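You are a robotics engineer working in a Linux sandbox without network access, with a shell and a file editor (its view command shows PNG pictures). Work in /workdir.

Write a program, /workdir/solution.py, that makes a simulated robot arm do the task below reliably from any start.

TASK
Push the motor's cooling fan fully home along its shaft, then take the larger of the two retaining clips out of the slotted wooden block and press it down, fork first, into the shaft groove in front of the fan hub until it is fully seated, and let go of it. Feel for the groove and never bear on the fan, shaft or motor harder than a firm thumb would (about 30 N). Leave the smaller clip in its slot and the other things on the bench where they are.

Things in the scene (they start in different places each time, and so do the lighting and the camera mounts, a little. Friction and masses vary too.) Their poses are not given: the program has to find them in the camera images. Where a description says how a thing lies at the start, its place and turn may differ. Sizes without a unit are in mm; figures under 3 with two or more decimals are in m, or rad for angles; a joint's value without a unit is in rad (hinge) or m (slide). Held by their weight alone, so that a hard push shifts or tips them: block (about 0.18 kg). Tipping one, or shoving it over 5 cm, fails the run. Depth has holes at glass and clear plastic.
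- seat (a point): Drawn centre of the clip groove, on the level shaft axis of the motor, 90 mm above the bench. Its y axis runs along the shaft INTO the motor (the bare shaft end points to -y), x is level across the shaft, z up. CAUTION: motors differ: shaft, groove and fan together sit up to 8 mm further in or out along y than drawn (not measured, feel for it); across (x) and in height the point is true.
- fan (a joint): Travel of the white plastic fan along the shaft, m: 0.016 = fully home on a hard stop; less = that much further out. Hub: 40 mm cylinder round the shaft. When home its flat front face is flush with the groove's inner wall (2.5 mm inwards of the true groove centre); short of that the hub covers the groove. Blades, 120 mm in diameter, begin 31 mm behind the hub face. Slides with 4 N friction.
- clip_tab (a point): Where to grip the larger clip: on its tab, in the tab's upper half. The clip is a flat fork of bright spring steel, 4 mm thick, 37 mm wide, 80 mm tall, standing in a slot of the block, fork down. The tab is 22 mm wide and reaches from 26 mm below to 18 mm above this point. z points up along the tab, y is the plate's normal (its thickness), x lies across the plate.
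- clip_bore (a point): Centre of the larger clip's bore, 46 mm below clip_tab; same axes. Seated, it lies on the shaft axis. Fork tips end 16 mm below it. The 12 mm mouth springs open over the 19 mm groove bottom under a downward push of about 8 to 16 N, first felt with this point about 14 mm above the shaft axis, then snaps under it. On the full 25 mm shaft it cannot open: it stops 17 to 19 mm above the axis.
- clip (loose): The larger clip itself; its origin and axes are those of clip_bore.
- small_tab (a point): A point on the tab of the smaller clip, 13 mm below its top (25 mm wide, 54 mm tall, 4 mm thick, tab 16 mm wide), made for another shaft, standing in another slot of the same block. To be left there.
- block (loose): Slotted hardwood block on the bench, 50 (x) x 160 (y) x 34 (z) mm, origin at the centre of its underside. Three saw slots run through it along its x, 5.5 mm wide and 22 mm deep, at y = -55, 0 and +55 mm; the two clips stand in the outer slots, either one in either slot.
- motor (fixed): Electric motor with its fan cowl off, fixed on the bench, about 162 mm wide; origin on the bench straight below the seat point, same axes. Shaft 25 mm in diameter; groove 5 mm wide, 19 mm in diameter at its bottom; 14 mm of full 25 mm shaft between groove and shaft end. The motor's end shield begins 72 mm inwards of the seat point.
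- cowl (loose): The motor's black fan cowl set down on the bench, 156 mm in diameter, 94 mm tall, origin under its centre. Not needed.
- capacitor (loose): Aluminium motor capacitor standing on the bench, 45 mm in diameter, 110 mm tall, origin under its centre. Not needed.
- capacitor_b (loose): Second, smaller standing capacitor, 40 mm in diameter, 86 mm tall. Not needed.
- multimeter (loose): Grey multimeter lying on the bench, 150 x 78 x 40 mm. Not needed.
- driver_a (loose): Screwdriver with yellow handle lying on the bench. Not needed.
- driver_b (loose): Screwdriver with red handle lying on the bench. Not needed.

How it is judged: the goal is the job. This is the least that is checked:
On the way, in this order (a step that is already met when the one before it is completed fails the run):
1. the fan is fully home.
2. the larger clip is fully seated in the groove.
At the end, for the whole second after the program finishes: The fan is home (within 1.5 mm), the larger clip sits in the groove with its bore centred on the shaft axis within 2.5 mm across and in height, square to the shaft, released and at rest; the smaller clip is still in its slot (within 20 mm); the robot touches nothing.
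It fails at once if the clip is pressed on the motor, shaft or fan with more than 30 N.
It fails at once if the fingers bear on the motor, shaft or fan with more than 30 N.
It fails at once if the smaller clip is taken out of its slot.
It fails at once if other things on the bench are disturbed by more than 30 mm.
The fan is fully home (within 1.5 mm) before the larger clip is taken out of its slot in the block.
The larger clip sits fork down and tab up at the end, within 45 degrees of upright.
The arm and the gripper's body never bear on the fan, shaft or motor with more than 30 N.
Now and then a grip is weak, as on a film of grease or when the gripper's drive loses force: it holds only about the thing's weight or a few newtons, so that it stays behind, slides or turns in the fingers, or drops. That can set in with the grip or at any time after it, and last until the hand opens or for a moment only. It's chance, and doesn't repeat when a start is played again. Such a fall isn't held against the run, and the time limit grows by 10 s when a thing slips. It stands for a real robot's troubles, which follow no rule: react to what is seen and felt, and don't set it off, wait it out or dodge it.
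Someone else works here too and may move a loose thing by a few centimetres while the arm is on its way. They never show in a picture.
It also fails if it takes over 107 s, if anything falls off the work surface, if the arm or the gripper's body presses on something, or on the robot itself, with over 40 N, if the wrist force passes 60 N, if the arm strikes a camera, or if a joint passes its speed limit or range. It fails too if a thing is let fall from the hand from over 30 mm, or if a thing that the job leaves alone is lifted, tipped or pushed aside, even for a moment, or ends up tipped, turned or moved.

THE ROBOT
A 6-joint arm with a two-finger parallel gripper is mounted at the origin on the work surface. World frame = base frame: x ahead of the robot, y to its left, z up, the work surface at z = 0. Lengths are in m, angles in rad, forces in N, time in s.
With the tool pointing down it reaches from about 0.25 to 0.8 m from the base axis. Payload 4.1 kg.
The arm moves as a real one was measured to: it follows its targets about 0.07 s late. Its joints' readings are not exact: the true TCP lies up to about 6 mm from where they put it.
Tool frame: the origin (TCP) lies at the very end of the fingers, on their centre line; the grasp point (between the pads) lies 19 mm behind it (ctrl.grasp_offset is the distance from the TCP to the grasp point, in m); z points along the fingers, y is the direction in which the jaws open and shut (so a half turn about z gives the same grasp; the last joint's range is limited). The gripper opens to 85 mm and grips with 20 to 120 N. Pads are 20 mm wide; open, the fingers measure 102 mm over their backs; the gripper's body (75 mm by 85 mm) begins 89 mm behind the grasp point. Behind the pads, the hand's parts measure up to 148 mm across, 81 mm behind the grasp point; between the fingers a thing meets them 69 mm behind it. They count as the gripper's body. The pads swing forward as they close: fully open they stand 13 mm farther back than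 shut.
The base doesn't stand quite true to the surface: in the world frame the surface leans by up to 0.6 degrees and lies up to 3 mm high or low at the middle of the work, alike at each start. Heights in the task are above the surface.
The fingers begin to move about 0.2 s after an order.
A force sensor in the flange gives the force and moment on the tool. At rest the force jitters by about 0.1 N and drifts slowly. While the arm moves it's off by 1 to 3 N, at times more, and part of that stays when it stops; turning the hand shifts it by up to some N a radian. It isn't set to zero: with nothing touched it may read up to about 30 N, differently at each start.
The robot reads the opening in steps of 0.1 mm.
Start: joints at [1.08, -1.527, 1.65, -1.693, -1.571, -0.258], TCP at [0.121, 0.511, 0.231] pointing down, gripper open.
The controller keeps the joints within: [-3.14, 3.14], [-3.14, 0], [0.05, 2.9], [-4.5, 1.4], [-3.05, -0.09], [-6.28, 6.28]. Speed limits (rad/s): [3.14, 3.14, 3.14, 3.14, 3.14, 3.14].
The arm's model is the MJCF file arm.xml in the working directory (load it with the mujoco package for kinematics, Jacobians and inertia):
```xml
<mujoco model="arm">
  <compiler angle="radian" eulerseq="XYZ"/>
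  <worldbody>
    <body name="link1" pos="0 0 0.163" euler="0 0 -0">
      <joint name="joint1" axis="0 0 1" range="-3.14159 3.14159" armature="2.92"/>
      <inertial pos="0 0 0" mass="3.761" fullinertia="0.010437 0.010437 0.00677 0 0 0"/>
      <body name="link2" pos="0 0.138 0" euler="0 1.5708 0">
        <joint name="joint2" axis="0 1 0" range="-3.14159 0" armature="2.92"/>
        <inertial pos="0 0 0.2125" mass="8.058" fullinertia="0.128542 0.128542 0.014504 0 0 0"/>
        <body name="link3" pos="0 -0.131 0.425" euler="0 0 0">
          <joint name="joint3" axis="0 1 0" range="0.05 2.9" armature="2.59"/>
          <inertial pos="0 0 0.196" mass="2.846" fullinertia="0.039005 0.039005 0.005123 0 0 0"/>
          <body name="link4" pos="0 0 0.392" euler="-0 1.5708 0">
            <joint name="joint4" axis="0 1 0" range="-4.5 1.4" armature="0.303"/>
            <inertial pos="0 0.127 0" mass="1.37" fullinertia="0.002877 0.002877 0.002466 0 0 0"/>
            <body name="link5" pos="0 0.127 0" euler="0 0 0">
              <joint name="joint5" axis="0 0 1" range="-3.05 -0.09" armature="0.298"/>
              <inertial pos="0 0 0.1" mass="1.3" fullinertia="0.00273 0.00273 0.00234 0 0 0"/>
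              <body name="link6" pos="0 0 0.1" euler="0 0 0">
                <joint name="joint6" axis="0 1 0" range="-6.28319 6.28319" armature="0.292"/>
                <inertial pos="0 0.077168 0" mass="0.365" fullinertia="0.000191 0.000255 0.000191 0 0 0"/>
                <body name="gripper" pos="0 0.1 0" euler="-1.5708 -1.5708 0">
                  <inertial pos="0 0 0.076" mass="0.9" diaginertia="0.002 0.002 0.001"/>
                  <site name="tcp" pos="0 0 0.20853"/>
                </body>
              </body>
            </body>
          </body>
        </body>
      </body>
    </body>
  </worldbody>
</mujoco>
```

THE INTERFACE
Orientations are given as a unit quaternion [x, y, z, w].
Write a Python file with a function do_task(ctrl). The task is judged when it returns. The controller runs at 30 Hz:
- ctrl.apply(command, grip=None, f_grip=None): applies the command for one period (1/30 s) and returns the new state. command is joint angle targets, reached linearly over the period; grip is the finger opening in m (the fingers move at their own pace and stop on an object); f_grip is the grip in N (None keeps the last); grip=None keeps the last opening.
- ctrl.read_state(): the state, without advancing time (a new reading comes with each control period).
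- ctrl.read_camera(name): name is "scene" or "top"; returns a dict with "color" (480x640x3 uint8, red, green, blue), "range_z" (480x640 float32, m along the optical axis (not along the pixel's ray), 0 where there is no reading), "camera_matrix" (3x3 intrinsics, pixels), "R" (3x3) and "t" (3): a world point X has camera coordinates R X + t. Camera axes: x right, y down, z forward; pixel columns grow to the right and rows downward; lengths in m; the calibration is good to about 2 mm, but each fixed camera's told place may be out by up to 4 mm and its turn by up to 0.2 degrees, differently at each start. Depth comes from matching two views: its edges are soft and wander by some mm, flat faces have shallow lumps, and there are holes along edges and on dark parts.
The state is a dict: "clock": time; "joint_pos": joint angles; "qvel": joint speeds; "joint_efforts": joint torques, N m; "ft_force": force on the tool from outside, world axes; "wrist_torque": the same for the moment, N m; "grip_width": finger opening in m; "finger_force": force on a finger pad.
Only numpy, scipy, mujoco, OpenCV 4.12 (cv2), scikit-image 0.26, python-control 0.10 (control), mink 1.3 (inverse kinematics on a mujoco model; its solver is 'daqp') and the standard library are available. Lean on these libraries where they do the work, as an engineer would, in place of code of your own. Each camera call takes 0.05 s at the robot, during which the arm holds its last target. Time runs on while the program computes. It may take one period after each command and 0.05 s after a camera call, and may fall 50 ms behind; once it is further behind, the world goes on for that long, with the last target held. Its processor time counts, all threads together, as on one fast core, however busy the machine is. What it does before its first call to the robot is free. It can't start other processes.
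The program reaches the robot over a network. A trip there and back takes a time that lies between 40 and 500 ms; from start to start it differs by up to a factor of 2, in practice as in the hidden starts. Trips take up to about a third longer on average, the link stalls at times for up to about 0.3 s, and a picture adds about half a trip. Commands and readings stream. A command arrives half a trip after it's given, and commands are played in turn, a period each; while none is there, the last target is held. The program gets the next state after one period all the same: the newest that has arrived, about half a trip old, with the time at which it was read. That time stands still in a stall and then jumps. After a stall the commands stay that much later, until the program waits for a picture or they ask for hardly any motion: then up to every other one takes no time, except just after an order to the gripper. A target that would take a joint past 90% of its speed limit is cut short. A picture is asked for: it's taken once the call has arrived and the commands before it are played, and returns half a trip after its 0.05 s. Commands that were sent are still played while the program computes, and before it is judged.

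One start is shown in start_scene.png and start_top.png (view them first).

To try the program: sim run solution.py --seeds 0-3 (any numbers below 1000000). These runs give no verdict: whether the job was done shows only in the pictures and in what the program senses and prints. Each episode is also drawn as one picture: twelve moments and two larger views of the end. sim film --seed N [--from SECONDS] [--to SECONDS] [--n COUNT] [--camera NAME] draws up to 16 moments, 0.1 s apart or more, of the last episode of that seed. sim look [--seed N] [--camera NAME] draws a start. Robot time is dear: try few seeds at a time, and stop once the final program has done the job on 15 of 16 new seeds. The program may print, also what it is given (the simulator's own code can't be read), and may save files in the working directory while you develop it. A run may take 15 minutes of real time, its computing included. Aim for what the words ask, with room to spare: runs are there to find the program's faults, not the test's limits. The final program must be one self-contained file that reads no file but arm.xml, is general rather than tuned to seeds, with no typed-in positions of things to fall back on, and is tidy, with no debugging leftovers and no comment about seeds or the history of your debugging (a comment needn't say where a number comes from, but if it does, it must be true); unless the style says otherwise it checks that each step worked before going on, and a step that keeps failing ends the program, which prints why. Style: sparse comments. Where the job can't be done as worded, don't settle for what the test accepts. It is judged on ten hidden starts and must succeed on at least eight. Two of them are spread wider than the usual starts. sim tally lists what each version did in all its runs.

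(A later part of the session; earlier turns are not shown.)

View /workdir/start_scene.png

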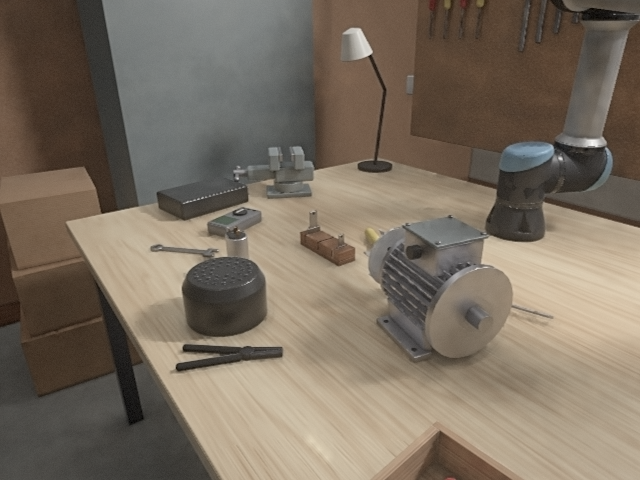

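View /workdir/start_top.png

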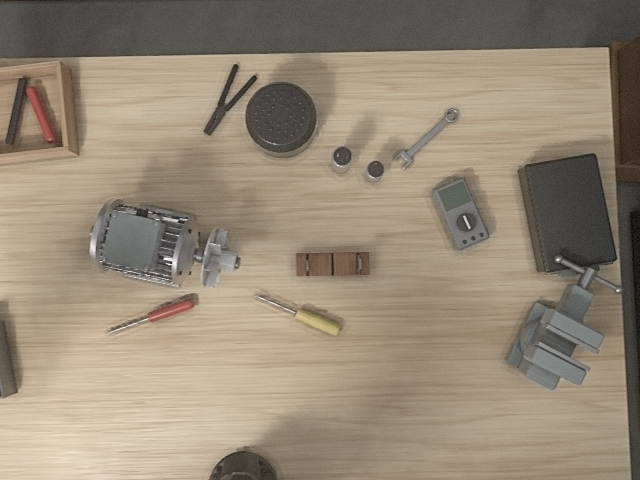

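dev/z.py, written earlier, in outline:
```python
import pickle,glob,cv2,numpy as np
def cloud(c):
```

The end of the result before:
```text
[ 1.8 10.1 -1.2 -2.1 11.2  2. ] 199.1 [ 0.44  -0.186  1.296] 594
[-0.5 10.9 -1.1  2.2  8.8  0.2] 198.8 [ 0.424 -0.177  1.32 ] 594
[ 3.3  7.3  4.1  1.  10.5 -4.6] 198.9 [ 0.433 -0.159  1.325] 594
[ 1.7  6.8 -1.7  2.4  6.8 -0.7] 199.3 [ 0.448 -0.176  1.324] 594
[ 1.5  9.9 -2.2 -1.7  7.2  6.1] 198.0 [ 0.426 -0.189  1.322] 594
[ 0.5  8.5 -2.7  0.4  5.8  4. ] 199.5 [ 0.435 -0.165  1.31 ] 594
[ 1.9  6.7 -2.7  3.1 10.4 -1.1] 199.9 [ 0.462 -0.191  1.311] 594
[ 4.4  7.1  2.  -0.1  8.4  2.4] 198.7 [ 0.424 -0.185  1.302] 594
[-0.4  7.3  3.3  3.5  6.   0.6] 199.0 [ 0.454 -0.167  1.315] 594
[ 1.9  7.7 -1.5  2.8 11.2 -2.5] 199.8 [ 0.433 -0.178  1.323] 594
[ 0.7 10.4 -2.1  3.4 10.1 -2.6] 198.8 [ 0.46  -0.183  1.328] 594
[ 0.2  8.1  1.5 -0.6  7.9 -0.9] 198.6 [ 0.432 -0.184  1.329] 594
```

```bash
cd /workdir; cat > dev/vis.py <<'E'
import cv2
import numpy as np
from scipy import ndimage, optimize
from scipy.spatial.transform import Rotation

cv2.setNumThreads(1)
MM = 1e-3
UP = np.array([0.0, 0.0, 1.0])


class Failure(Exception):
    pass


def yaw_matrix(yaw):
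    c, s = np.cos(yaw), np.sin(yaw)
    return np.array([[c, -s, 0], [s, c, 0], [0, 0, 1.0]])


class Frame:
    def __init__(self, origin, axes):
        self.origin, self.axes = np.array(origin, float), axes

    def out(self, p):
        return self.origin + np.asarray(p) @ self.axes.T

    def into(self, p):
        return (np.asarray(p) - self.origin) @ self.axes

    def child(self, origin, yaw):
        return Frame(self.out(origin), self.axes @ yaw_matrix(yaw))


class View:
    """Averaged pictures of one camera, with points given in the frame of the bench as it sees it."""

    def __init__(self, shots, bench=None):
        self.K, R, t = (shots[0][k] for k in ("camera_matrix", "R", "t"))
        self.color = np.mean([s["color"] for s in shots], 0, dtype=np.float32)
        depths = np.array([s["range_z"] for s in shots])
        count = (depths > 0).sum(0)
        self.depth = np.where(count > 0, depths.sum(0) / np.maximum(count, 1), np.nan).astype(np.float32)
        v, u = np.indices(self.depth.shape, np.float32)
        K = self.K.astype(np.float32)
        rays = np.dstack([(u - K[0, 2]) / K[0, 0], (v - K[1, 2]) / K[1, 1], np.ones_like(u)])
        cloud = rays * self.depth[..., None]
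        self.bench = bench or fit_bench((cloud[::4, ::4].reshape(-1, 3) - t) @ R)
        self.R, self.t = R @ self.bench.axes, R @ self.bench.origin + t
        self.points = (cloud - self.t.astype(np.float32)) @ self.R.astype(np.float32)

    def project(self, p):
        c = (p @ self.R.T + self.t) @ self.K.T
        return c[..., 0] / c[..., 2], c[..., 1] / c[..., 2], c[..., 2]

    def sample(self, image, p):
        u, v, _ = self.project(p)
        return cv2.remap(image, np.float32(u), np.float32(v), cv2.INTER_LINEAR, borderMode=cv2.BORDER_REPLICATE)


def fit_bench(p):
    p = p[(abs(p[:, 2]) < 0.025) & (np.hypot(p[:, 0], p[:, 1]) < 0.9) & (p[:, 0] > 0.1)]
    A = np.c_[p[:, :2], np.ones(len(p))]
    keep = np.ones(len(p), bool)
    for band in (10 * MM, 5 * MM, 4 * MM, 4 * MM):
        plane = np.linalg.lstsq(A[keep], p[keep, 2], rcond=None)[0]
        keep = abs(A @ plane - p[:, 2]) < band
    return Frame([0, 0, plane[2]], Rotation.from_rotvec([plane[1], -plane[0], 0]).as_matrix())


def grid(frame, xs, ys, z):
    x, y = np.meshgrid(xs, ys)
    return frame.out(np.dstack([x, y, np.full_like(x, z)]))


def blobs(mask, least):
    n, labels, stats, _ = cv2.connectedComponentsWithStats(mask.astype(np.uint8))
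    return [labels == i for i in range(1, n) if stats[i, cv2.CC_STAT_AREA] >= least]


def find_motor(view):
    height = view.points[..., 2]
    for blob in blobs(height > 0.06, 3000):
        p = view.points[blob]
        lid = p[abs(p[:, 2] - 0.199) < 0.008]
        if len(lid) < 1500 or p[:, 2].max() > 0.23:
            continue
        centre = np.append(lid[:, :2].mean(0), 0)
        body = p[p[:, 2] > 0.085, :2]
        axis = np.linalg.eigh(np.cov(body.T))[1][:, 1]
        axis *= np.sign(axis @ (centre[:2] - body.mean(0)))
        yaw = np.arctan2(-axis[0], axis[1])
        return centre, yaw, p
    raise Failure("the motor is not in the picture")
E
cat > dev/p1.py <<'E'
import pickle,glob,cv2,numpy as np,sys,time
sys.path.insert(0,'dev')
from vis import *
from z import col
fs=sorted(glob.glob('data/g*'))
ims=[]
for f in fs:
    d=pickle.load(open(f,'rb'))
    t=time.process_time();v=View(d['top'][:3]); c,yaw,p=find_motor(v); t=time.process_time()-t
    g=cv2.cvtColor(v.color,cv2.COLOR_RGB2GRAY)
    def sharp(a,ax):
        F=Frame(c,yaw_matrix(a)); s=np.arange(-.062,.062,.0005)
        im=v.sample(g,grid(F,s,s,.199))
        return np.sum(np.diff(im[25:-25].mean(0))**2) if ax==0 else np.sum(np.diff(im[:,25:-25].mean(1))**2)
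    def sharp2(a):
        F=Frame(c,yaw_matrix(a))
        im=v.sample(g,grid(F,np.arange(-.095,.095,.0005),np.arange(-.09,.05,.001),.15))
        return np.sum(np.diff(im.mean(0))**2)
    A=yaw+np.radians(np.arange(-7,7,.1))
    e=[A[np.argmax([fn(a) for a in A])] for fn in (lambda a:sharp(a,0),lambda a:sharp(a,1),sharp2)]
    print(np.round(c,4),np.round(np.degrees([yaw]+e),2),round(t,3))
    F=Frame(c,yaw_matrix(e[2]))
    xs=np.arange(-.1,.1,.0007);ys=np.arange(-.25,.11,.0007)
    a=v.sample(v.color,grid(F,xs,ys,.199))[-230:];b=v.sample(v.color,grid(F,xs,ys,.09))[:230]
    im=np.vstack([b,a]).astype('u1')[:,:,::-1].copy(); im[::4,143]=(0,0,255); ims.append(im)
cv2.imwrite('pics/z.png',np.vstack([np.hstack(ims[:6]),np.hstack(ims[6:12])]))
E
python dev/p1.py
```

View /workdir/pics/z.png

```text
[0.5906 0.2253 0.    ] [-12.65 -13.95 -13.95 -13.95] 0.023
[0.5697 0.2526 0.    ] [17.55 12.75 12.95 12.75] 0.024
[0.5116 0.0679 0.    ] [-11.47 -11.67 -11.57 -11.77] 0.015
[0.7013 0.211  0.    ] [-0.7 -6.  -5.7 -5.9] 0.014
[0.5383 0.1788 0.    ] [-12.02 -12.22 -12.42 -12.32] 0.01
[0.6617 0.1855 0.    ] [-3.04 -6.24 -6.04 -6.34] 0.014
[0.4651 0.1565 0.    ] [-3.64 -3.64 -3.34 -3.64] 0.01
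[0.5692 0.3038 0.    ] [-5.76 -7.46 -8.46 -7.96] 0.01
[0.4747 0.1729 0.    ] [9.42 8.52 8.02 8.02] 0.01
[0.6104 0.1277 0.    ] [12.66  7.96  8.06  7.76] 0.01
[0.724  0.2355 0.    ] [ -7.01 -10.41  -9.91 -10.11] 0.01
[0.4897 0.0685 0.    ] [-14.24 -13.24 -13.54 -13.44] 0.011
```

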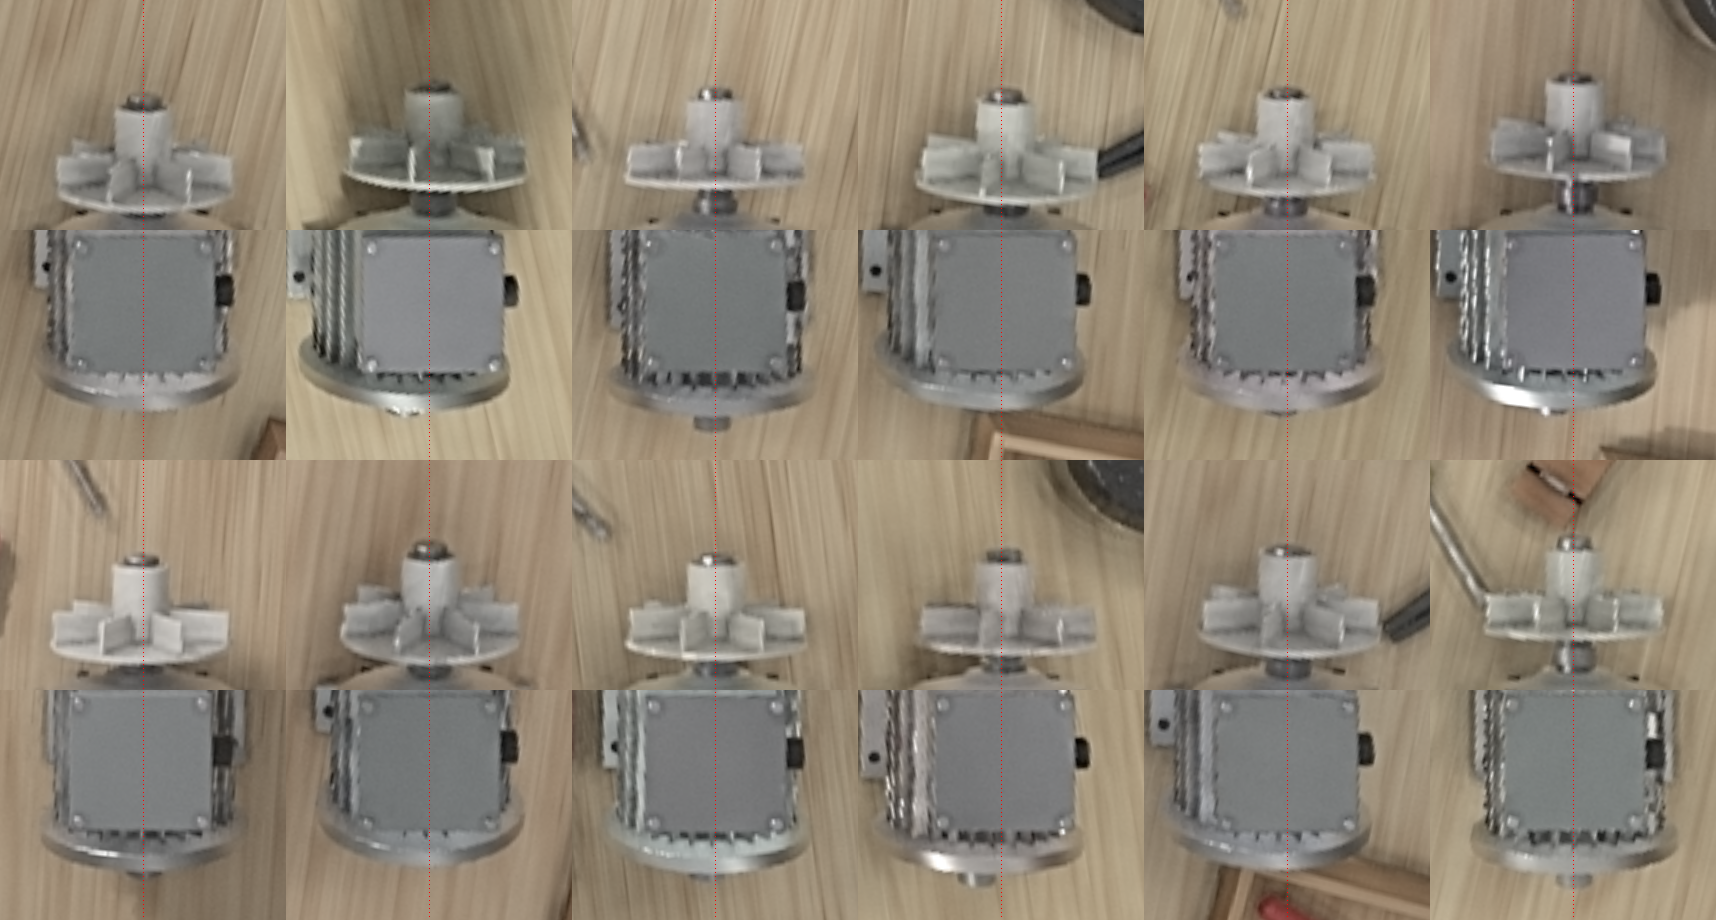

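```bash
cd /workdir; python - <<'E'
s=open('dev/vis.py').read()
s=s[:s.index('def find_motor')]
s+='''def edge_strength(view, image, frame, xs, ys, z, axis):
    return np.sum(np.diff(view.sample(image, grid(frame, xs, ys, z)).mean(axis)) ** 2)


def find_motor(view):
    """Frame on the bench below the centre of the terminal box lid, y along the shaft into the motor."""
    for blob in blobs(view.points[..., 2] > 0.06, 3000):
        p = view.points[blob]
        lid = p[abs(p[:, 2] - LID_Z) < 8 * MM]
        if 1500 < len(lid) < 5000:
            break
    else:
        raise Failure("the motor is not in the picture")
    centre = np.append(lid[:, :2].mean(0), 0)
    body = p[(p[:, 2] > AXIS_Z) & (np.linalg.norm(p[:, :2] - centre[:2], axis=1) < 0.2), :2]
    axis = np.linalg.eigh(np.cov(body.T))[1][:, 1]
    axis *= np.sign(axis @ (centre[:2] - body.mean(0)))
    grey = view.color.mean(2)
    across, along = np.arange(-95, 95, 0.5) * MM, np.arange(-90, 50, 2) * MM

    def fin_sharpness(yaw):
        return edge_strength(view, grey, Frame(centre, yaw_matrix(yaw)), across, along, 0.15, 0)

    yaw = np.arctan2(-axis[0], axis[1])
    for span, step in ((12, 0.75), (1, 0.1)):
        yaw = max(yaw + np.radians(np.arange(-span, span, step)), key=fin_sharpness)
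    return Frame(centre, yaw_matrix(yaw))


def find_hub(view, motor):
    """Frame at the centre of the hub's front face, and how far the shaft sticks out of it."""
    xs, ys = np.arange(-8, 9) * MM, np.arange(-230, -140) * MM
    height = view.sample(view.points[..., 2], grid(motor, xs, ys, AXIS_Z))
    solid = (np.nan_to_num(height, nan=0.0) > 0.075).mean(1) > 0.5
    if solid[0] or not solid.any():
        raise Failure("the end of the shaft is not in the picture")
    tip = ys[np.argmax(solid)]

    # Fit the outline of hub and shaft to the picture: both are greyer than the wood under them.
    step = 0.5 * MM
    xs, ys = np.arange(-32 * MM, 32 * MM, step), tip + np.arange(-14 * MM, 28 * MM, step)
    patch = view.sample(view.color, grid(motor, xs, ys, AXIS_Z))
    grey = patch[..., 2] / (patch[..., 0] + 1)
    wood, part = np.median(grey[:, abs(xs) > 26 * MM]), np.median(grey[ys > tip + 12 * MM][:, abs(xs) < 14 * MM])
    seen = np.clip((grey - wood) / (part - wood), 0, 1)
    eye = motor.into(-view.t @ view.R)
    angles = np.linspace(0, 2 * np.pi, 32, endpoint=False)

    def misfit(guess):
        x, face, stub = guess * MM
        drawn = np.zeros(seen.shape, np.uint8)
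        for radius, front in ((HUB_R, face), (SHAFT_R, face - stub)):
            rim = np.array([[x + radius * np.cos(a), y, AXIS_Z + radius * np.sin(a)]
                            for y in (front, face + 0.05) for a in angles])
            flat = eye[:2] + (rim[:, :2] - eye[:2]) * ((eye[2] - AXIS_Z) / (eye[2] - rim[:, 2:]))
            corners = np.int32((flat - [xs[0], ys[0]]) / step * 16)
            cv2.fillConvexPoly(drawn, cv2.convexHull(corners), 255, cv2.LINE_AA, 4)
        return np.mean((cv2.GaussianBlur(drawn, (0, 0), 2) / 255 - seen) ** 2)

    start = np.array([0, tip / MM + 6, 6])
    fit = optimize.minimize(misfit, start, method="Nelder-Mead", options={
        "initial_simplex": start + np.vstack([np.zeros(3), 3 * np.eye(3)]), "xatol": 0.1, "maxfev": 120})
    x, face, stub = fit.x * MM
    print('hub',np.round(fit.x,1),round(tip*1e3,1),round(fit.fun,4),wood,part)
    return motor.child([x, face, AXIS_Z], 0), stub


def find_block(view):
    """Frame on the bench under the block's centre, with the larger clip in the slot at +y."""
    height = view.points[..., 2]
    red, green, blue = np.moveaxis(view.color + 1, 2, 0)
    tint = red / green
    bench_tint = np.median(tint[::4, ::4][abs(height[::4, ::4]) < 4 * MM])
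    wood = (abs(height - BLOCK_Z) < 12 * MM) & (tint > bench_tint + 0.07) & (tint < bench_tint + 0.6)
    wood = cv2.morphologyEx(wood.astype(np.uint8), cv2.MORPH_CLOSE, np.ones((9, 9)))
    for blob in blobs(cv2.morphologyEx(wood, cv2.MORPH_OPEN, np.ones((5, 5))), 600):
        p = view.points[blob & np.isfinite(height)]
        centre, size, angle = cv2.minAreaRect(np.float32(p[:, :2] / MM))
        if abs(max(size) - 160) < 20 and abs(min(size) - 50) < 14:
            break
    else:
        raise Failure("the block is not in the picture")
    start = np.array([*centre, angle - 90 * (size[0] > size[1])])

    # Refine on the picture: the outline of the top face, and the dark middle slot.
    shade = np.log(view.color.mean(2) + 5)
    xs, ys = np.linspace(-21, 21, 15) * MM, np.linspace(-45, 45, 31) * MM

    def placed(guess):
        return Frame([guess[0] * MM, guess[1] * MM, 0], yaw_matrix(np.radians(guess[2])))

    def misfit(guess):
        frame = placed(guess)
        sides = view.sample(tint, grid(frame, np.array([-27, -23, 23, 27]) * MM, ys, BLOCK_Z)).mean(0)
        ends = view.sample(tint, grid(frame, xs, np.array([-82, -78, 78, 82]) * MM, BLOCK_Z)).mean(1)
        slot = view.sample(shade, grid(frame, xs, np.array([-4.5, -1, 1, 4.5]) * MM, BLOCK_Z)).mean(1)
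        return (sides + 0.5 * ends - 0.2 * slot) @ [1, -1, -1, 1]

    fit = optimize.minimize(misfit, start, method="Nelder-Mead", options={
        "initial_simplex": start + np.vstack([np.zeros(3), 2 * np.eye(3)]), "xatol": 0.05, "maxfev": 150})
    print('block',np.round(fit.x,1),np.round(fit.x-start,1),np.round(size),round(fit.fun,3),bench_tint)
    return placed(fit.x)
'''
s=s.replace('UP = np','AXIS_Z, HUB_R, SHAFT_R, LID_Z, BLOCK_Z = 0.09, 0.02, 0.0125, 0.199, 0.034\nUP = np')
open('dev/vis.py','w').write(s)
E
cat > dev/p1.py <<'E'
import pickle,glob,cv2,numpy as np,sys,time
sys.path.insert(0,'dev')
from vis import *
from z import col
fs=sorted(glob.glob('data/g*'))
ims=[]
for f in fs:
    d=pickle.load(open(f,'rb'))
    t=time.process_time();v=View(d['top'][:2]); m=find_motor(v); h,stub=find_hub(v,m); b=find_block(v);t=time.process_time()-t
    print(t)
    v2=View(d['top'][2:]);find_hub(v2,m);find_block(v2)
    xs=np.arange(-.04,.04,.00025);ys=np.arange(-.03,.04,.00025)
    a=v.sample(v.color,grid(h,xs,ys,0)).astype('u1')[:,:,::-1].copy()
    a[::4,80]=a[::4,240]=a[120,::4]=a[int(120-stub/.00025),::4]=(0,0,255)
    ys=np.arange(-.09,.09,.00025)
    im=v.sample(v.color,grid(b,xs,ys,BLOCK_Z)).astype('u1')[:,:,::-1].copy()
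    im[::4,60]=im[::4,260]=im[40,::4]=im[680,::4]=im[360,::4]=im[140,::4]=im[580,::4]=(0,255,0)
    ims.append(np.vstack([a,im]))
cv2.imwrite('pics/z.png',np.vstack([np.hstack(ims[:6]),np.hstack(ims[6:12])]))
E
python dev/p1.py
```

View /workdir/pics/z.png

```text
hub [   0.3 -170.8    3.1] -183.0 0.0221 0.7422423 0.9591551
block [ 483.7 -149.2   45.6] [-0.4 -0.1 -1.1] [ 54. 161.] -1.2 1.1083033
0.09780050299999998
hub [   0.3 -170.8    3.5] -183.0 0.022 0.7426413 0.95888376
block [ 483.7 -149.2   45.5] [-0.4  0.2 -0.7] [ 51. 161.] -1.446 1.1079365
hub [   3.2 -182.5    2.5] -191.0 0.0193 0.72613543 0.9331859
block [ 502.8 -384.8  -18.1] [-0.3 -0.8 -0.4] [157.  55.] -0.631 1.0892857
0.1032731389999999
hub [   3.2 -182.8    2.1] -191.0 0.0191 0.726485 0.9320291
block [ 503.  -384.9  -18.1] [ 1.6 -0.1 -0.5] [160.  56.] -0.625 1.0892857
hub [  -1.6 -179.2    5.7] -182.0 0.0295 0.7385987 0.9606126
block [ 403.6 -411.2  -22.5] [0.8 2.  0.9] [160.  50.] -0.904 1.1118013
0.08693856000000011
hub [  -1.7 -178.     7.4] -183.0 0.0299 0.7380756 0.9605584
block [ 403.6 -411.3  -22.5] [-0.1  1.   0.6] [158.  52.] -1.461 1.111821
hub [   3.3 -175.5    4.7] -183.0 0.021 0.76974064 0.9509125
block [ 538.9 -193.2   -4.5] [ 0.1 -0.1  0.8] [158.  49.] -0.611 1.1111112
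0.08471347800000006
hub [   3.2 -175.4    4.7] -182.0 0.0216 0.7685648 0.95067257
block [ 539.  -193.2   -4.7] [-0.8  0.1 -0.7] [158.  49.] -0.601 1.1114755
hub [  -1.2 -179.3    2.1] -187.0 0.0179 0.7317412 0.9576777
block [ 444.  -250.    14.5] [-2.2 -0.6  0.3] [ 52. 160.] -1.116 1.0983051
0.08920064299999986
hub [  -1.2 -179.4    2.1] -187.0 0.018 0.7324943 0.9575517
block [ 444.1 -249.8   14.1] [-2.2 -0.5  0.4] [ 51. 160.] -1.036 1.0983607
hub [   1.5 -190.6    1.5] -195.0 0.0163 0.74887395 0.97309613
block [ 529.6 -319.    32.5] [-0.3  0.7  0.5] [ 51. 161.] -0.683 1.125
0.09388469899999996
hub [   1.4 -190.7    1.5] -195.0 0.0159 0.74927795 0.9737988
block [ 529.4 -319.    32.6] [-1.1  1.   0.8] [ 50. 163.] -0.69 1.125
hub [  -3.  -173.7    4.2] -182.0 0.028 0.7525214 0.95305336
block [ 438.  -388.7  -39.3] [-3.3 -0.7  0.6] [158.  51.] -0.369 1.1287425
0.08710788100000011
hub [  -3.1 -173.7    3.5] -182.0 0.0282 0.75263566 0.95279884
block [ 438.1 -388.9  -39.3] [-3.3 -1.   1. ] [158.  49.] -0.374 1.128655
hub [   0.7 -177.9   -2.3] -191.0 0.0236 0.73277116 0.9724926
block [ 370.4 -317.1    5.7] [1.3 0.3 0.8] [ 48. 160.] -0.506 1.1340996
0.08766407199999993
hub [   0.6 -177.7   -1.5] -191.0 0.0238 0.7324932 0.97310525
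block [ 370.5 -317.1    6. ] [0.8 0.4 0.8] [ 48. 158.] -0.511 1.1340206
hub [   0.4 -175.2    5.2] -182.0 0.019 0.7325872 0.9338139
block [ 486.3 -231.8   -3.9] [ 0.6 -0.6 -2.9] [160.  52.] -0.613 1.1125402
0.0852947180000001
hub [   0.5 -175.3    5.3] -180.0 0.0199 0.7351887 0.93397146
block [ 486.8 -231.7   -3.9] [ 1.2 -0.3 -2.9] [160.  52.] -0.625 1.1122807
hub [   2.3 -176.3    6.7] -186.0 0.0295 0.7246354 0.9324974
block [ 592.2 -354.4   12.3] [-0.5 -2.6 -1.8] [ 51. 159.] -0.446 1.1011236
0.08805741199999995
hub [   2.1 -176.4    6.6] -186.0 0.0291 0.72584236 0.9322976
block [ 591.7 -354.4   12.6] [-0.3 -0.9 -1.2] [ 51. 162.] -0.444 1.101227
hub [ 1.000e-01 -1.811e+02  3.200e+00] -188.0 0.0226 0.74976003 0.96182394
block [743.6 458.4   7.6] [-2.6  2.   3.7] [ 45. 151.] -0.149 1.1066667
0.08344573699999991
hub [   0.2 -181.1    3.1] -191.0 0.0183 0.7496948 0.9610578
block [754.1 459.8   5.3] [ 4.1  5.1 -0.1] [ 51. 150.] -0.078 1.1067961
hub [ 1.000e-01 -1.843e+02  8.900e+00] -192.0 0.0253 0.7518133 0.94232947
block [ 449.  -203.3   24.9] [4.6 1.1 3.2] [ 51. 159.] -1.095 1.1022364
0.09213632599999988
hub [ 1.000e-01 -1.847e+02  8.600e+00] -192.0 0.0249 0.7514315 0.94251025
block [ 443.7 -205.2   22.1] [ 0.3 -1.7  0.9] [ 49. 159.] -0.884 1.1023102
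```

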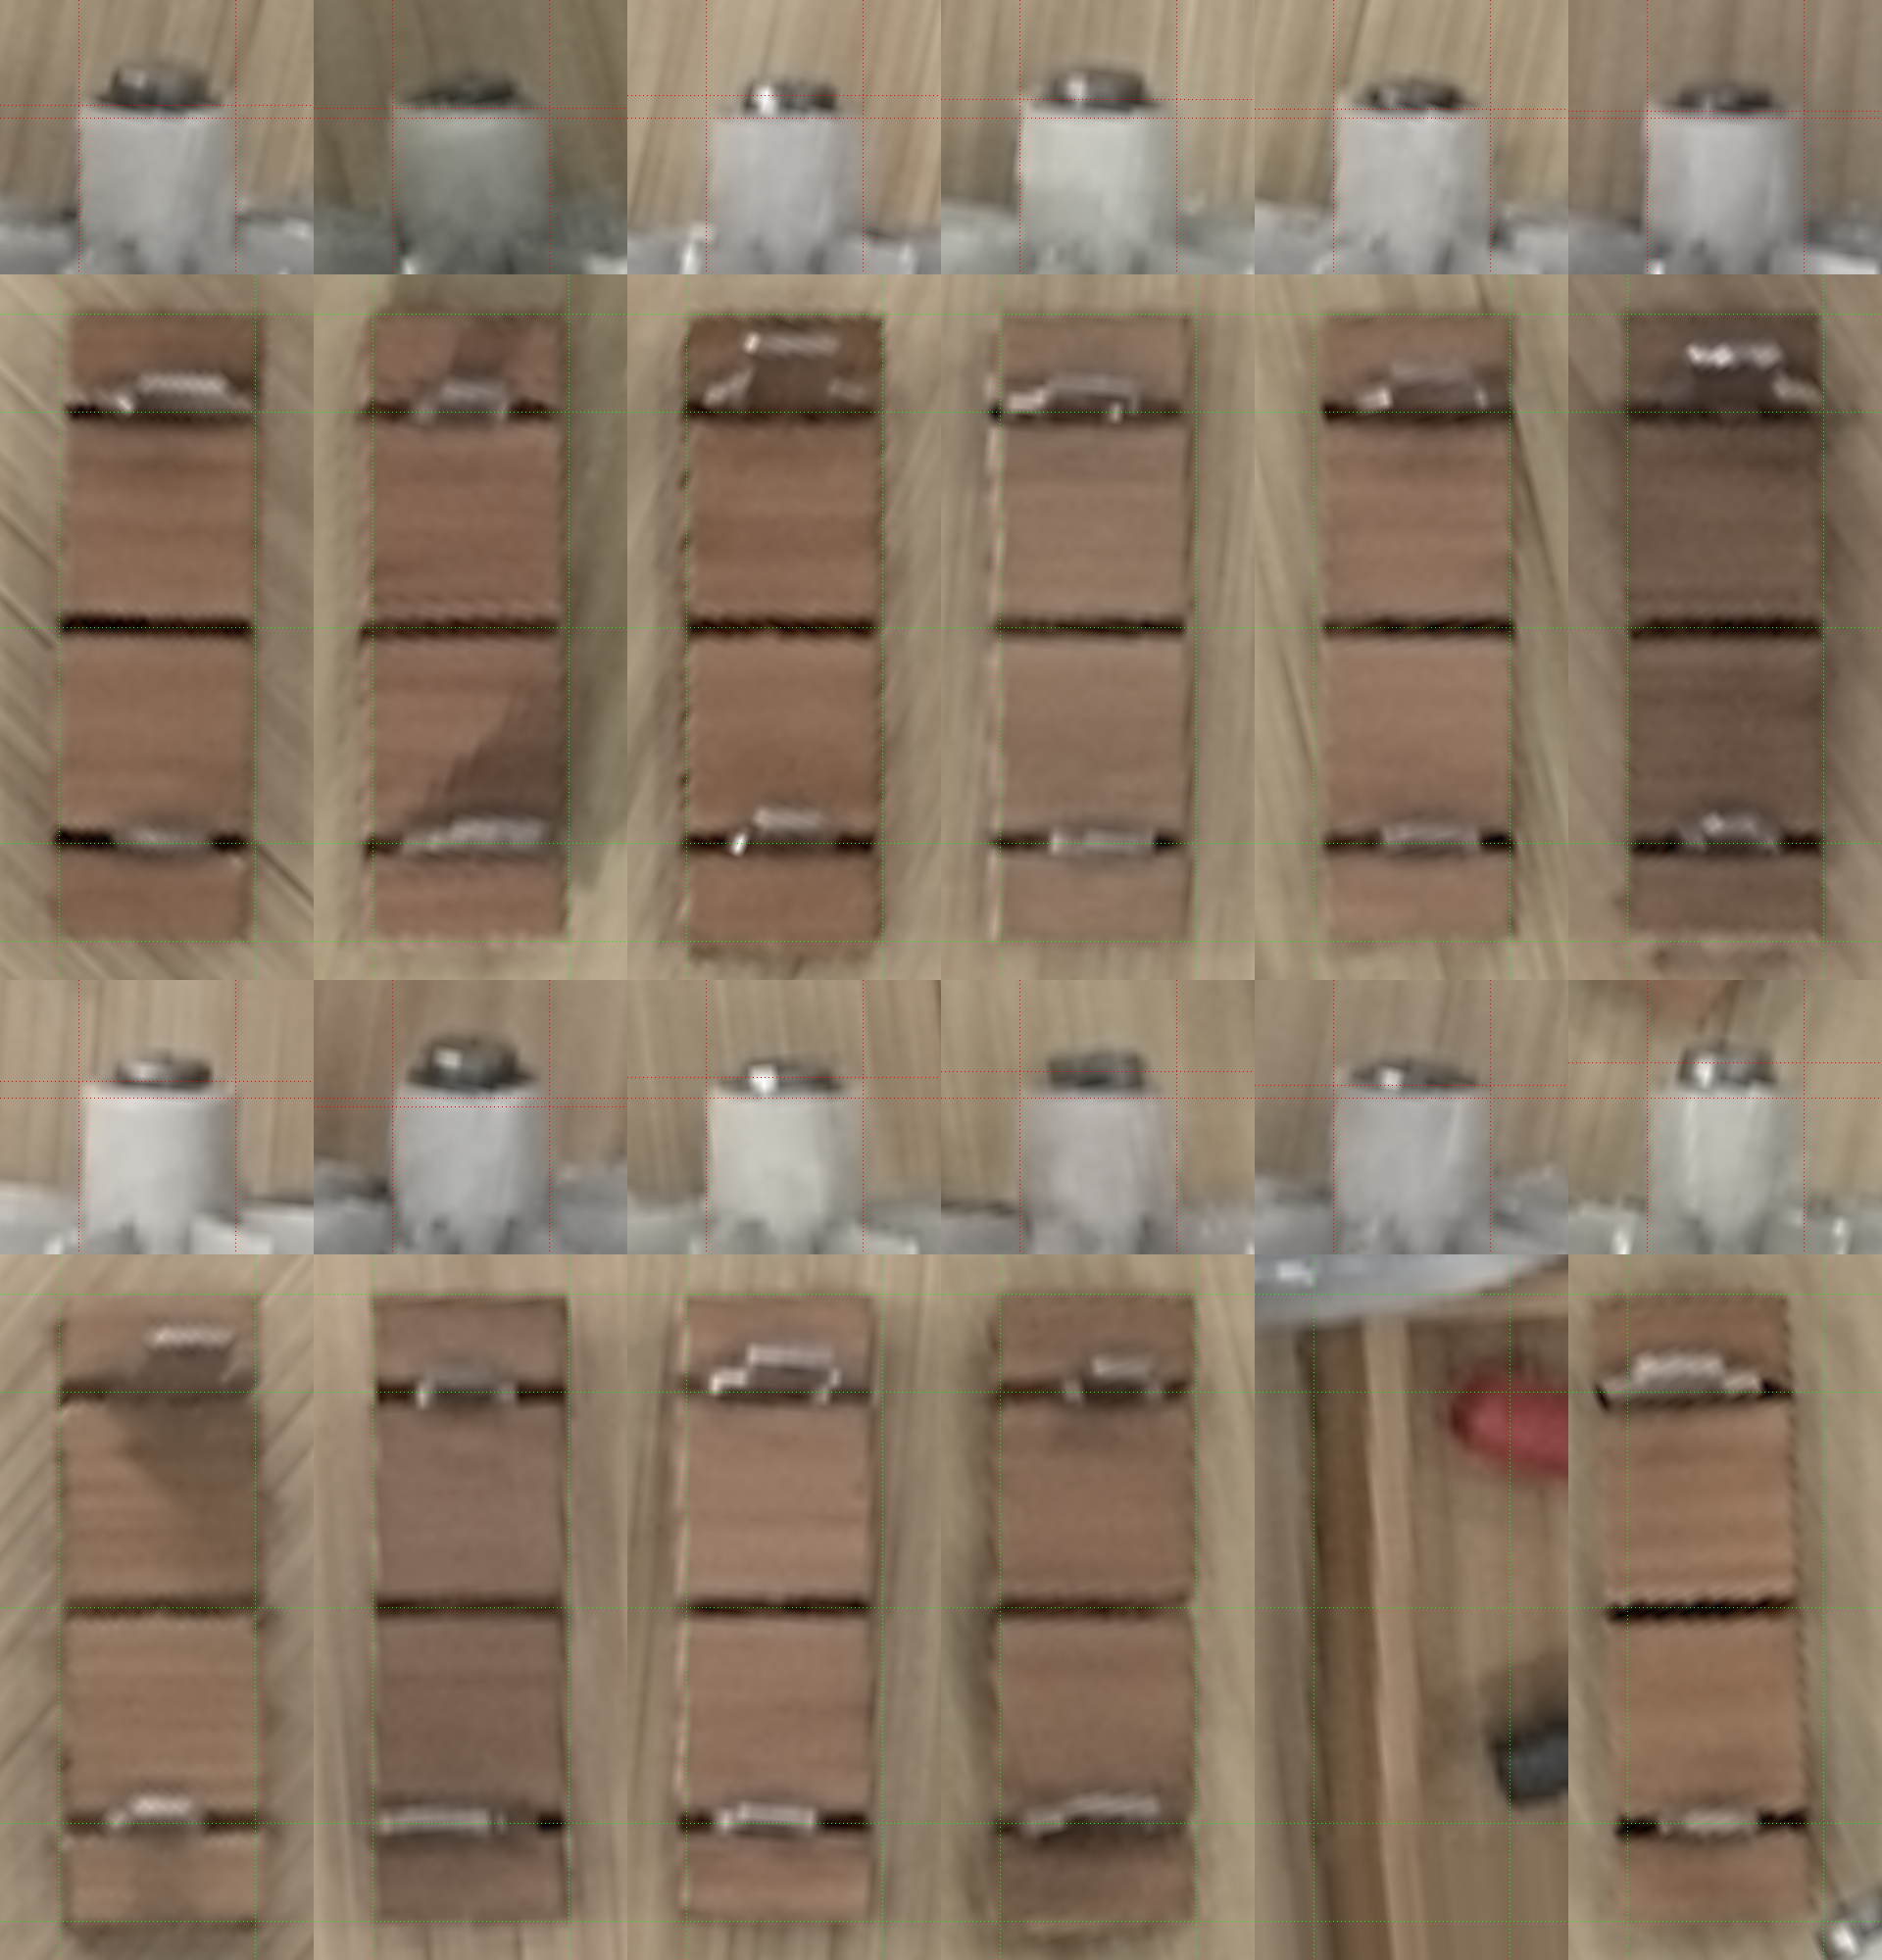

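```bash
cd /workdir; python - <<'E'
s=open('dev/vis.py').read()
s=s[:s.index('def find_hub')]
s+='''def find_hub(view, motor):
    """Frame at the centre of the hub's front face."""
    xs, ys = np.arange(-8, 9) * MM, np.arange(-230, -140) * MM
    height = view.sample(view.points[..., 2], grid(motor, xs, ys, AXIS_Z))
    solid = (np.nan_to_num(height) > 0.075).mean(1) > 0.5
    if solid[0] or not solid.any():
        raise Failure("the end of the shaft is not in the picture")
    tip = ys[np.argmax(solid)]

    xs = np.arange(-32, 32.1, 0.5) * MM
    patch = view.sample(view.color, grid(motor, xs, tip + np.arange(14, 30) * MM, AXIS_Z)).mean(0)
    greyness = patch[:, 2] / patch[:, 0]
    x = xs[np.argmax(ndimage.uniform_filter1d(greyness, 77, mode="nearest"))]

    ys = tip + np.arange(-3, 24, 0.25) * MM
    patch = view.sample(view.color[..., 2], grid(motor, x + np.arange(-9, 10) * MM, ys, AXIS_Z + 0.015))
    face = ys[np.argmax(ndimage.gaussian_filter1d(np.median(patch, 1), 6, order=1))]
    print('hub', np.round(np.array([x, face, face - tip]) / MM, 1))
    return motor.child([x, face, AXIS_Z], 0)


def minimise(cost, start, step):
    simplex = start + np.vstack([np.zeros(len(start)), np.diag(step)])
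    return optimize.minimize(cost, start, method="Nelder-Mead",
                             options={"initial_simplex": simplex, "xatol": 0.05, "maxfev": 130})


def find_block(view):
    """Frame on the bench under the block's centre, with the larger clip in the slot at +y."""
    height = view.points[..., 2]
    tint = view.color[..., 0] / (view.color[..., 1] + 1)
    shade = view.color.mean(2)
    bench_tint = np.median(tint[::4, ::4][abs(height[::4, ::4]) < 4 * MM])
    tint = np.clip(tint - bench_tint, 0, 0.2)
    wood = np.uint8((abs(height - BLOCK_Z) < 14 * MM) & (tint > 0.06))
    wood = cv2.morphologyEx(cv2.morphologyEx(wood, cv2.MORPH_CLOSE, np.ones((9, 9))), cv2.MORPH_OPEN, np.ones((5, 5)))
    across, along = np.linspace(-21, 21, 15) * MM, np.linspace(-45, 45, 31) * MM

    def placed(guess):
        return Frame([guess[0] * MM, guess[1] * MM, 0], yaw_matrix(np.radians(guess[2])))

    def slot_contrast(frame):
        rows = view.sample(shade, grid(frame, across, np.array([-5, -1, 1, 5]) * MM, BLOCK_Z)).mean(1)
        return 1 - (rows[1] + rows[2]) / (rows[0] + rows[3])

    def misfit(guess):
        frame = placed(guess)
        sides = view.sample(tint, grid(frame, np.array([-27, -23, 23, 27]) * MM, along, BLOCK_Z)).mean(0)
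        ends = view.sample(tint, grid(frame, across, np.array([-82, -78, 78, 82]) * MM, BLOCK_Z)).mean(1)
        return (2 * sides + ends) @ [1, -1, -1, 1] - 0.5 * slot_contrast(frame)

    fits = []
    for blob in blobs(wood, 600):
        centre, size, angle = cv2.minAreaRect(np.float32(view.points[blob & np.isfinite(height)][:, :2] / MM))
        if abs(max(size) - 160) < 20 and abs(min(size) - 50) < 14:
            fits.append(minimise(misfit, np.array([*centre, angle - 90 * (size[0] > size[1])]), [2, 2, 2]))
    fits = [f for f in fits if slot_contrast(placed(f.x)) > 0.25]
    if not fits:
        raise Failure("the block is not in the picture")
    block = placed(min(fits, key=lambda f: f.fun).x)

    def bulk(y):
        rise = view.sample(height, grid(block, np.arange(-24, 25, 2) * MM, y + np.arange(-12, 13, 2) * MM, 0.06))
        return np.clip(np.nan_to_num(rise - BLOCK_Z - 4 * MM), 0, 0.06).sum() * 4

    near, far = bulk(-SLOT_Y), bulk(SLOT_Y)
    print('block', np.round(fits[0].x, 1), round(fits[0].fun, 2), round(slot_contrast(block), 2), near, far)
    return block.child([0, 0, 0], np.pi * (near > far))
'''
s=s.replace('UP = np','SLOT_Y = 0.055\nUP = np')
open('dev/vis.py','w').write(s)
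E
cat > dev/p1.py <<'E'
import pickle,glob,cv2,numpy as np,sys,time
sys.path.insert(0,'dev')
from vis import *
from z import col
fs=sorted(glob.glob('data/g*'))
ims=[]
for f in fs:
    d=pickle.load(open(f,'rb'))
    t=time.process_time();v=View(d['top'][:2]); m=find_motor(v); h=find_hub(v,m); b=find_block(v);t=time.process_time()-t
    print(t)
    v2=View(d['top'][2:3]);find_hub(v2,m);find_block(v2)
    xs=np.arange(-.04,.04,.00025);ys=np.arange(-.03,.04,.00025)
    a=v.sample(v.color,grid(h,xs,ys,0)).astype('u1')[:,:,::-1].copy()
    a[::4,80]=a[::4,240]=a[120,::4]=(0,0,255)
    ys=np.arange(0.02,.09,.00025)
    im=v.sample(v.color,grid(b,xs,ys,BLOCK_Z)).astype('u1')[:,:,::-1].copy()
    im[::4,60]=im[::4,260]=im[140,::4]=im[240,::4]=(0,255,0)
    i2=v.sample(v.color,grid(b,xs,ys,.092)).astype('u1')[:,:,::-1].copy()
    i2[::4,116]=i2[::4,204]=i2[140,::4]=(0,255,0)
    ims.append(np.vstack([a,im,i2]))
cv2.imwrite('pics/z.png',np.vstack([np.hstack(ims[:6]),np.hstack(ims[6:12])]))
E
python dev/p1.py
```

View /workdir/pics/z.png

```text
hub [   0.  -175.2    7.8]
block [ 484.6 -148.8   47.1] -0.89 0.77 6.2320275 0.5015928
0.07499540599999999
hub [   0.  -175.2    6.8]
block [ 484.5 -148.7   47.3] -0.9 0.78 6.5691733 0.2045415
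hub [   3.5 -187.     4. ]
block [ 502.7 -385.   -18.2] -0.82 0.59 1.2585813 5.035366
0.07337420399999994
hub [   3.5 -187.     5. ]
block [ 502.6 -385.   -18.1] -0.81 0.59 0.87791204 3.2963514
hub [  -1.  -180.5    1.5]
block [ 403.9 -411.3  -22.4] -0.85 0.7 8.482803 0.77335805
0.06672506699999992
hub [  -1.  -180.5    2.5]
block [ 403.9 -411.4  -21.4] -0.85 0.7 9.144659 0.93890893
hub [   3.  -179.2    3.8]
block [ 539.2 -193.2   -4.5] -0.7 0.62 1.5204695 0.34681278
0.06670429700000002
hub [   3.  -179.2    1.8]
block [ 539.2 -193.2   -4.6] -0.69 0.62 1.7068291 0.3446461
hub [  -1.  -182.8    4.3]
block [ 446.7 -249.5   14.1] -0.76 0.66 8.811022 1.1059752
0.06520345500000002
hub [  -1.  -182.8    4.3]
block [ 446.7 -249.5   14. ] -0.76 0.66 5.239786 1.6349158
hub [   1.5 -193.     2. ]
block [ 529.8 -319.2   32.5] -0.69 0.7 9.87221 2.0223322
0.06462829500000011
hub [   1.5 -193.2    0.8]
block [ 529.6 -319.2   32.5] -0.7 0.71 9.5168295 1.700173
hub [  -3. -177.    5.]
block [ 438.2 -388.8  -38.8] -0.47 0.49 7.721981 1.33539
0.06721737800000005
hub [  -3. -177.    5.]
block [ 438.3 -388.9  -38.6] -0.47 0.49 6.185668 1.7051017
hub [   0.5 -183.     8. ]
block [ 370.5 -317.     5.5] -0.7 0.51 0.83806556 7.4712462
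0.06213475200000018
hub [   0.5 -183.     9. ]
block [ 370.4 -317.     5.6] -0.71 0.5 1.1939273 4.371472
hub [   0.5 -178.     4. ]
block [ 486.2 -231.8   -3.7] -0.7 0.64 6.69399 0.67669463
0.06884633000000018
hub [   0.5 -178.2    1.8]
block [ 486.3 -231.7   -3.7] -0.7 0.63 3.7033114 0.34593698
hub [   2.  -178.8    7.3]
block [ 592.5 -354.4   12.5] -0.59 0.49 1.1402724 6.69201
0.07308021500000006
hub [   2. -179.    7.]
block [ 592.5 -354.3   12.6] -0.58 0.49 1.200023 6.870457
hub [   0.  -185.5    2.5]
block [ 588.1 -190.6   17. ] -0.67 0.59 0.85423744 2.419654
0.06587398499999986
hub [   0.  -185.5    5.5]
block [ 588.  -190.6   17.2] -0.67 0.59 0.8283733 3.2364364
hub [   0.  -187.2    4.8]
block [ 444.5 -204.9   22.2] -0.82 0.77 5.4121428 0.51278996
0.07536127700000028
hub [   0.  -187.2    3.8]
block [ 444.5 -204.9   22.3] -0.81 0.73 4.733874 0.6604884
```

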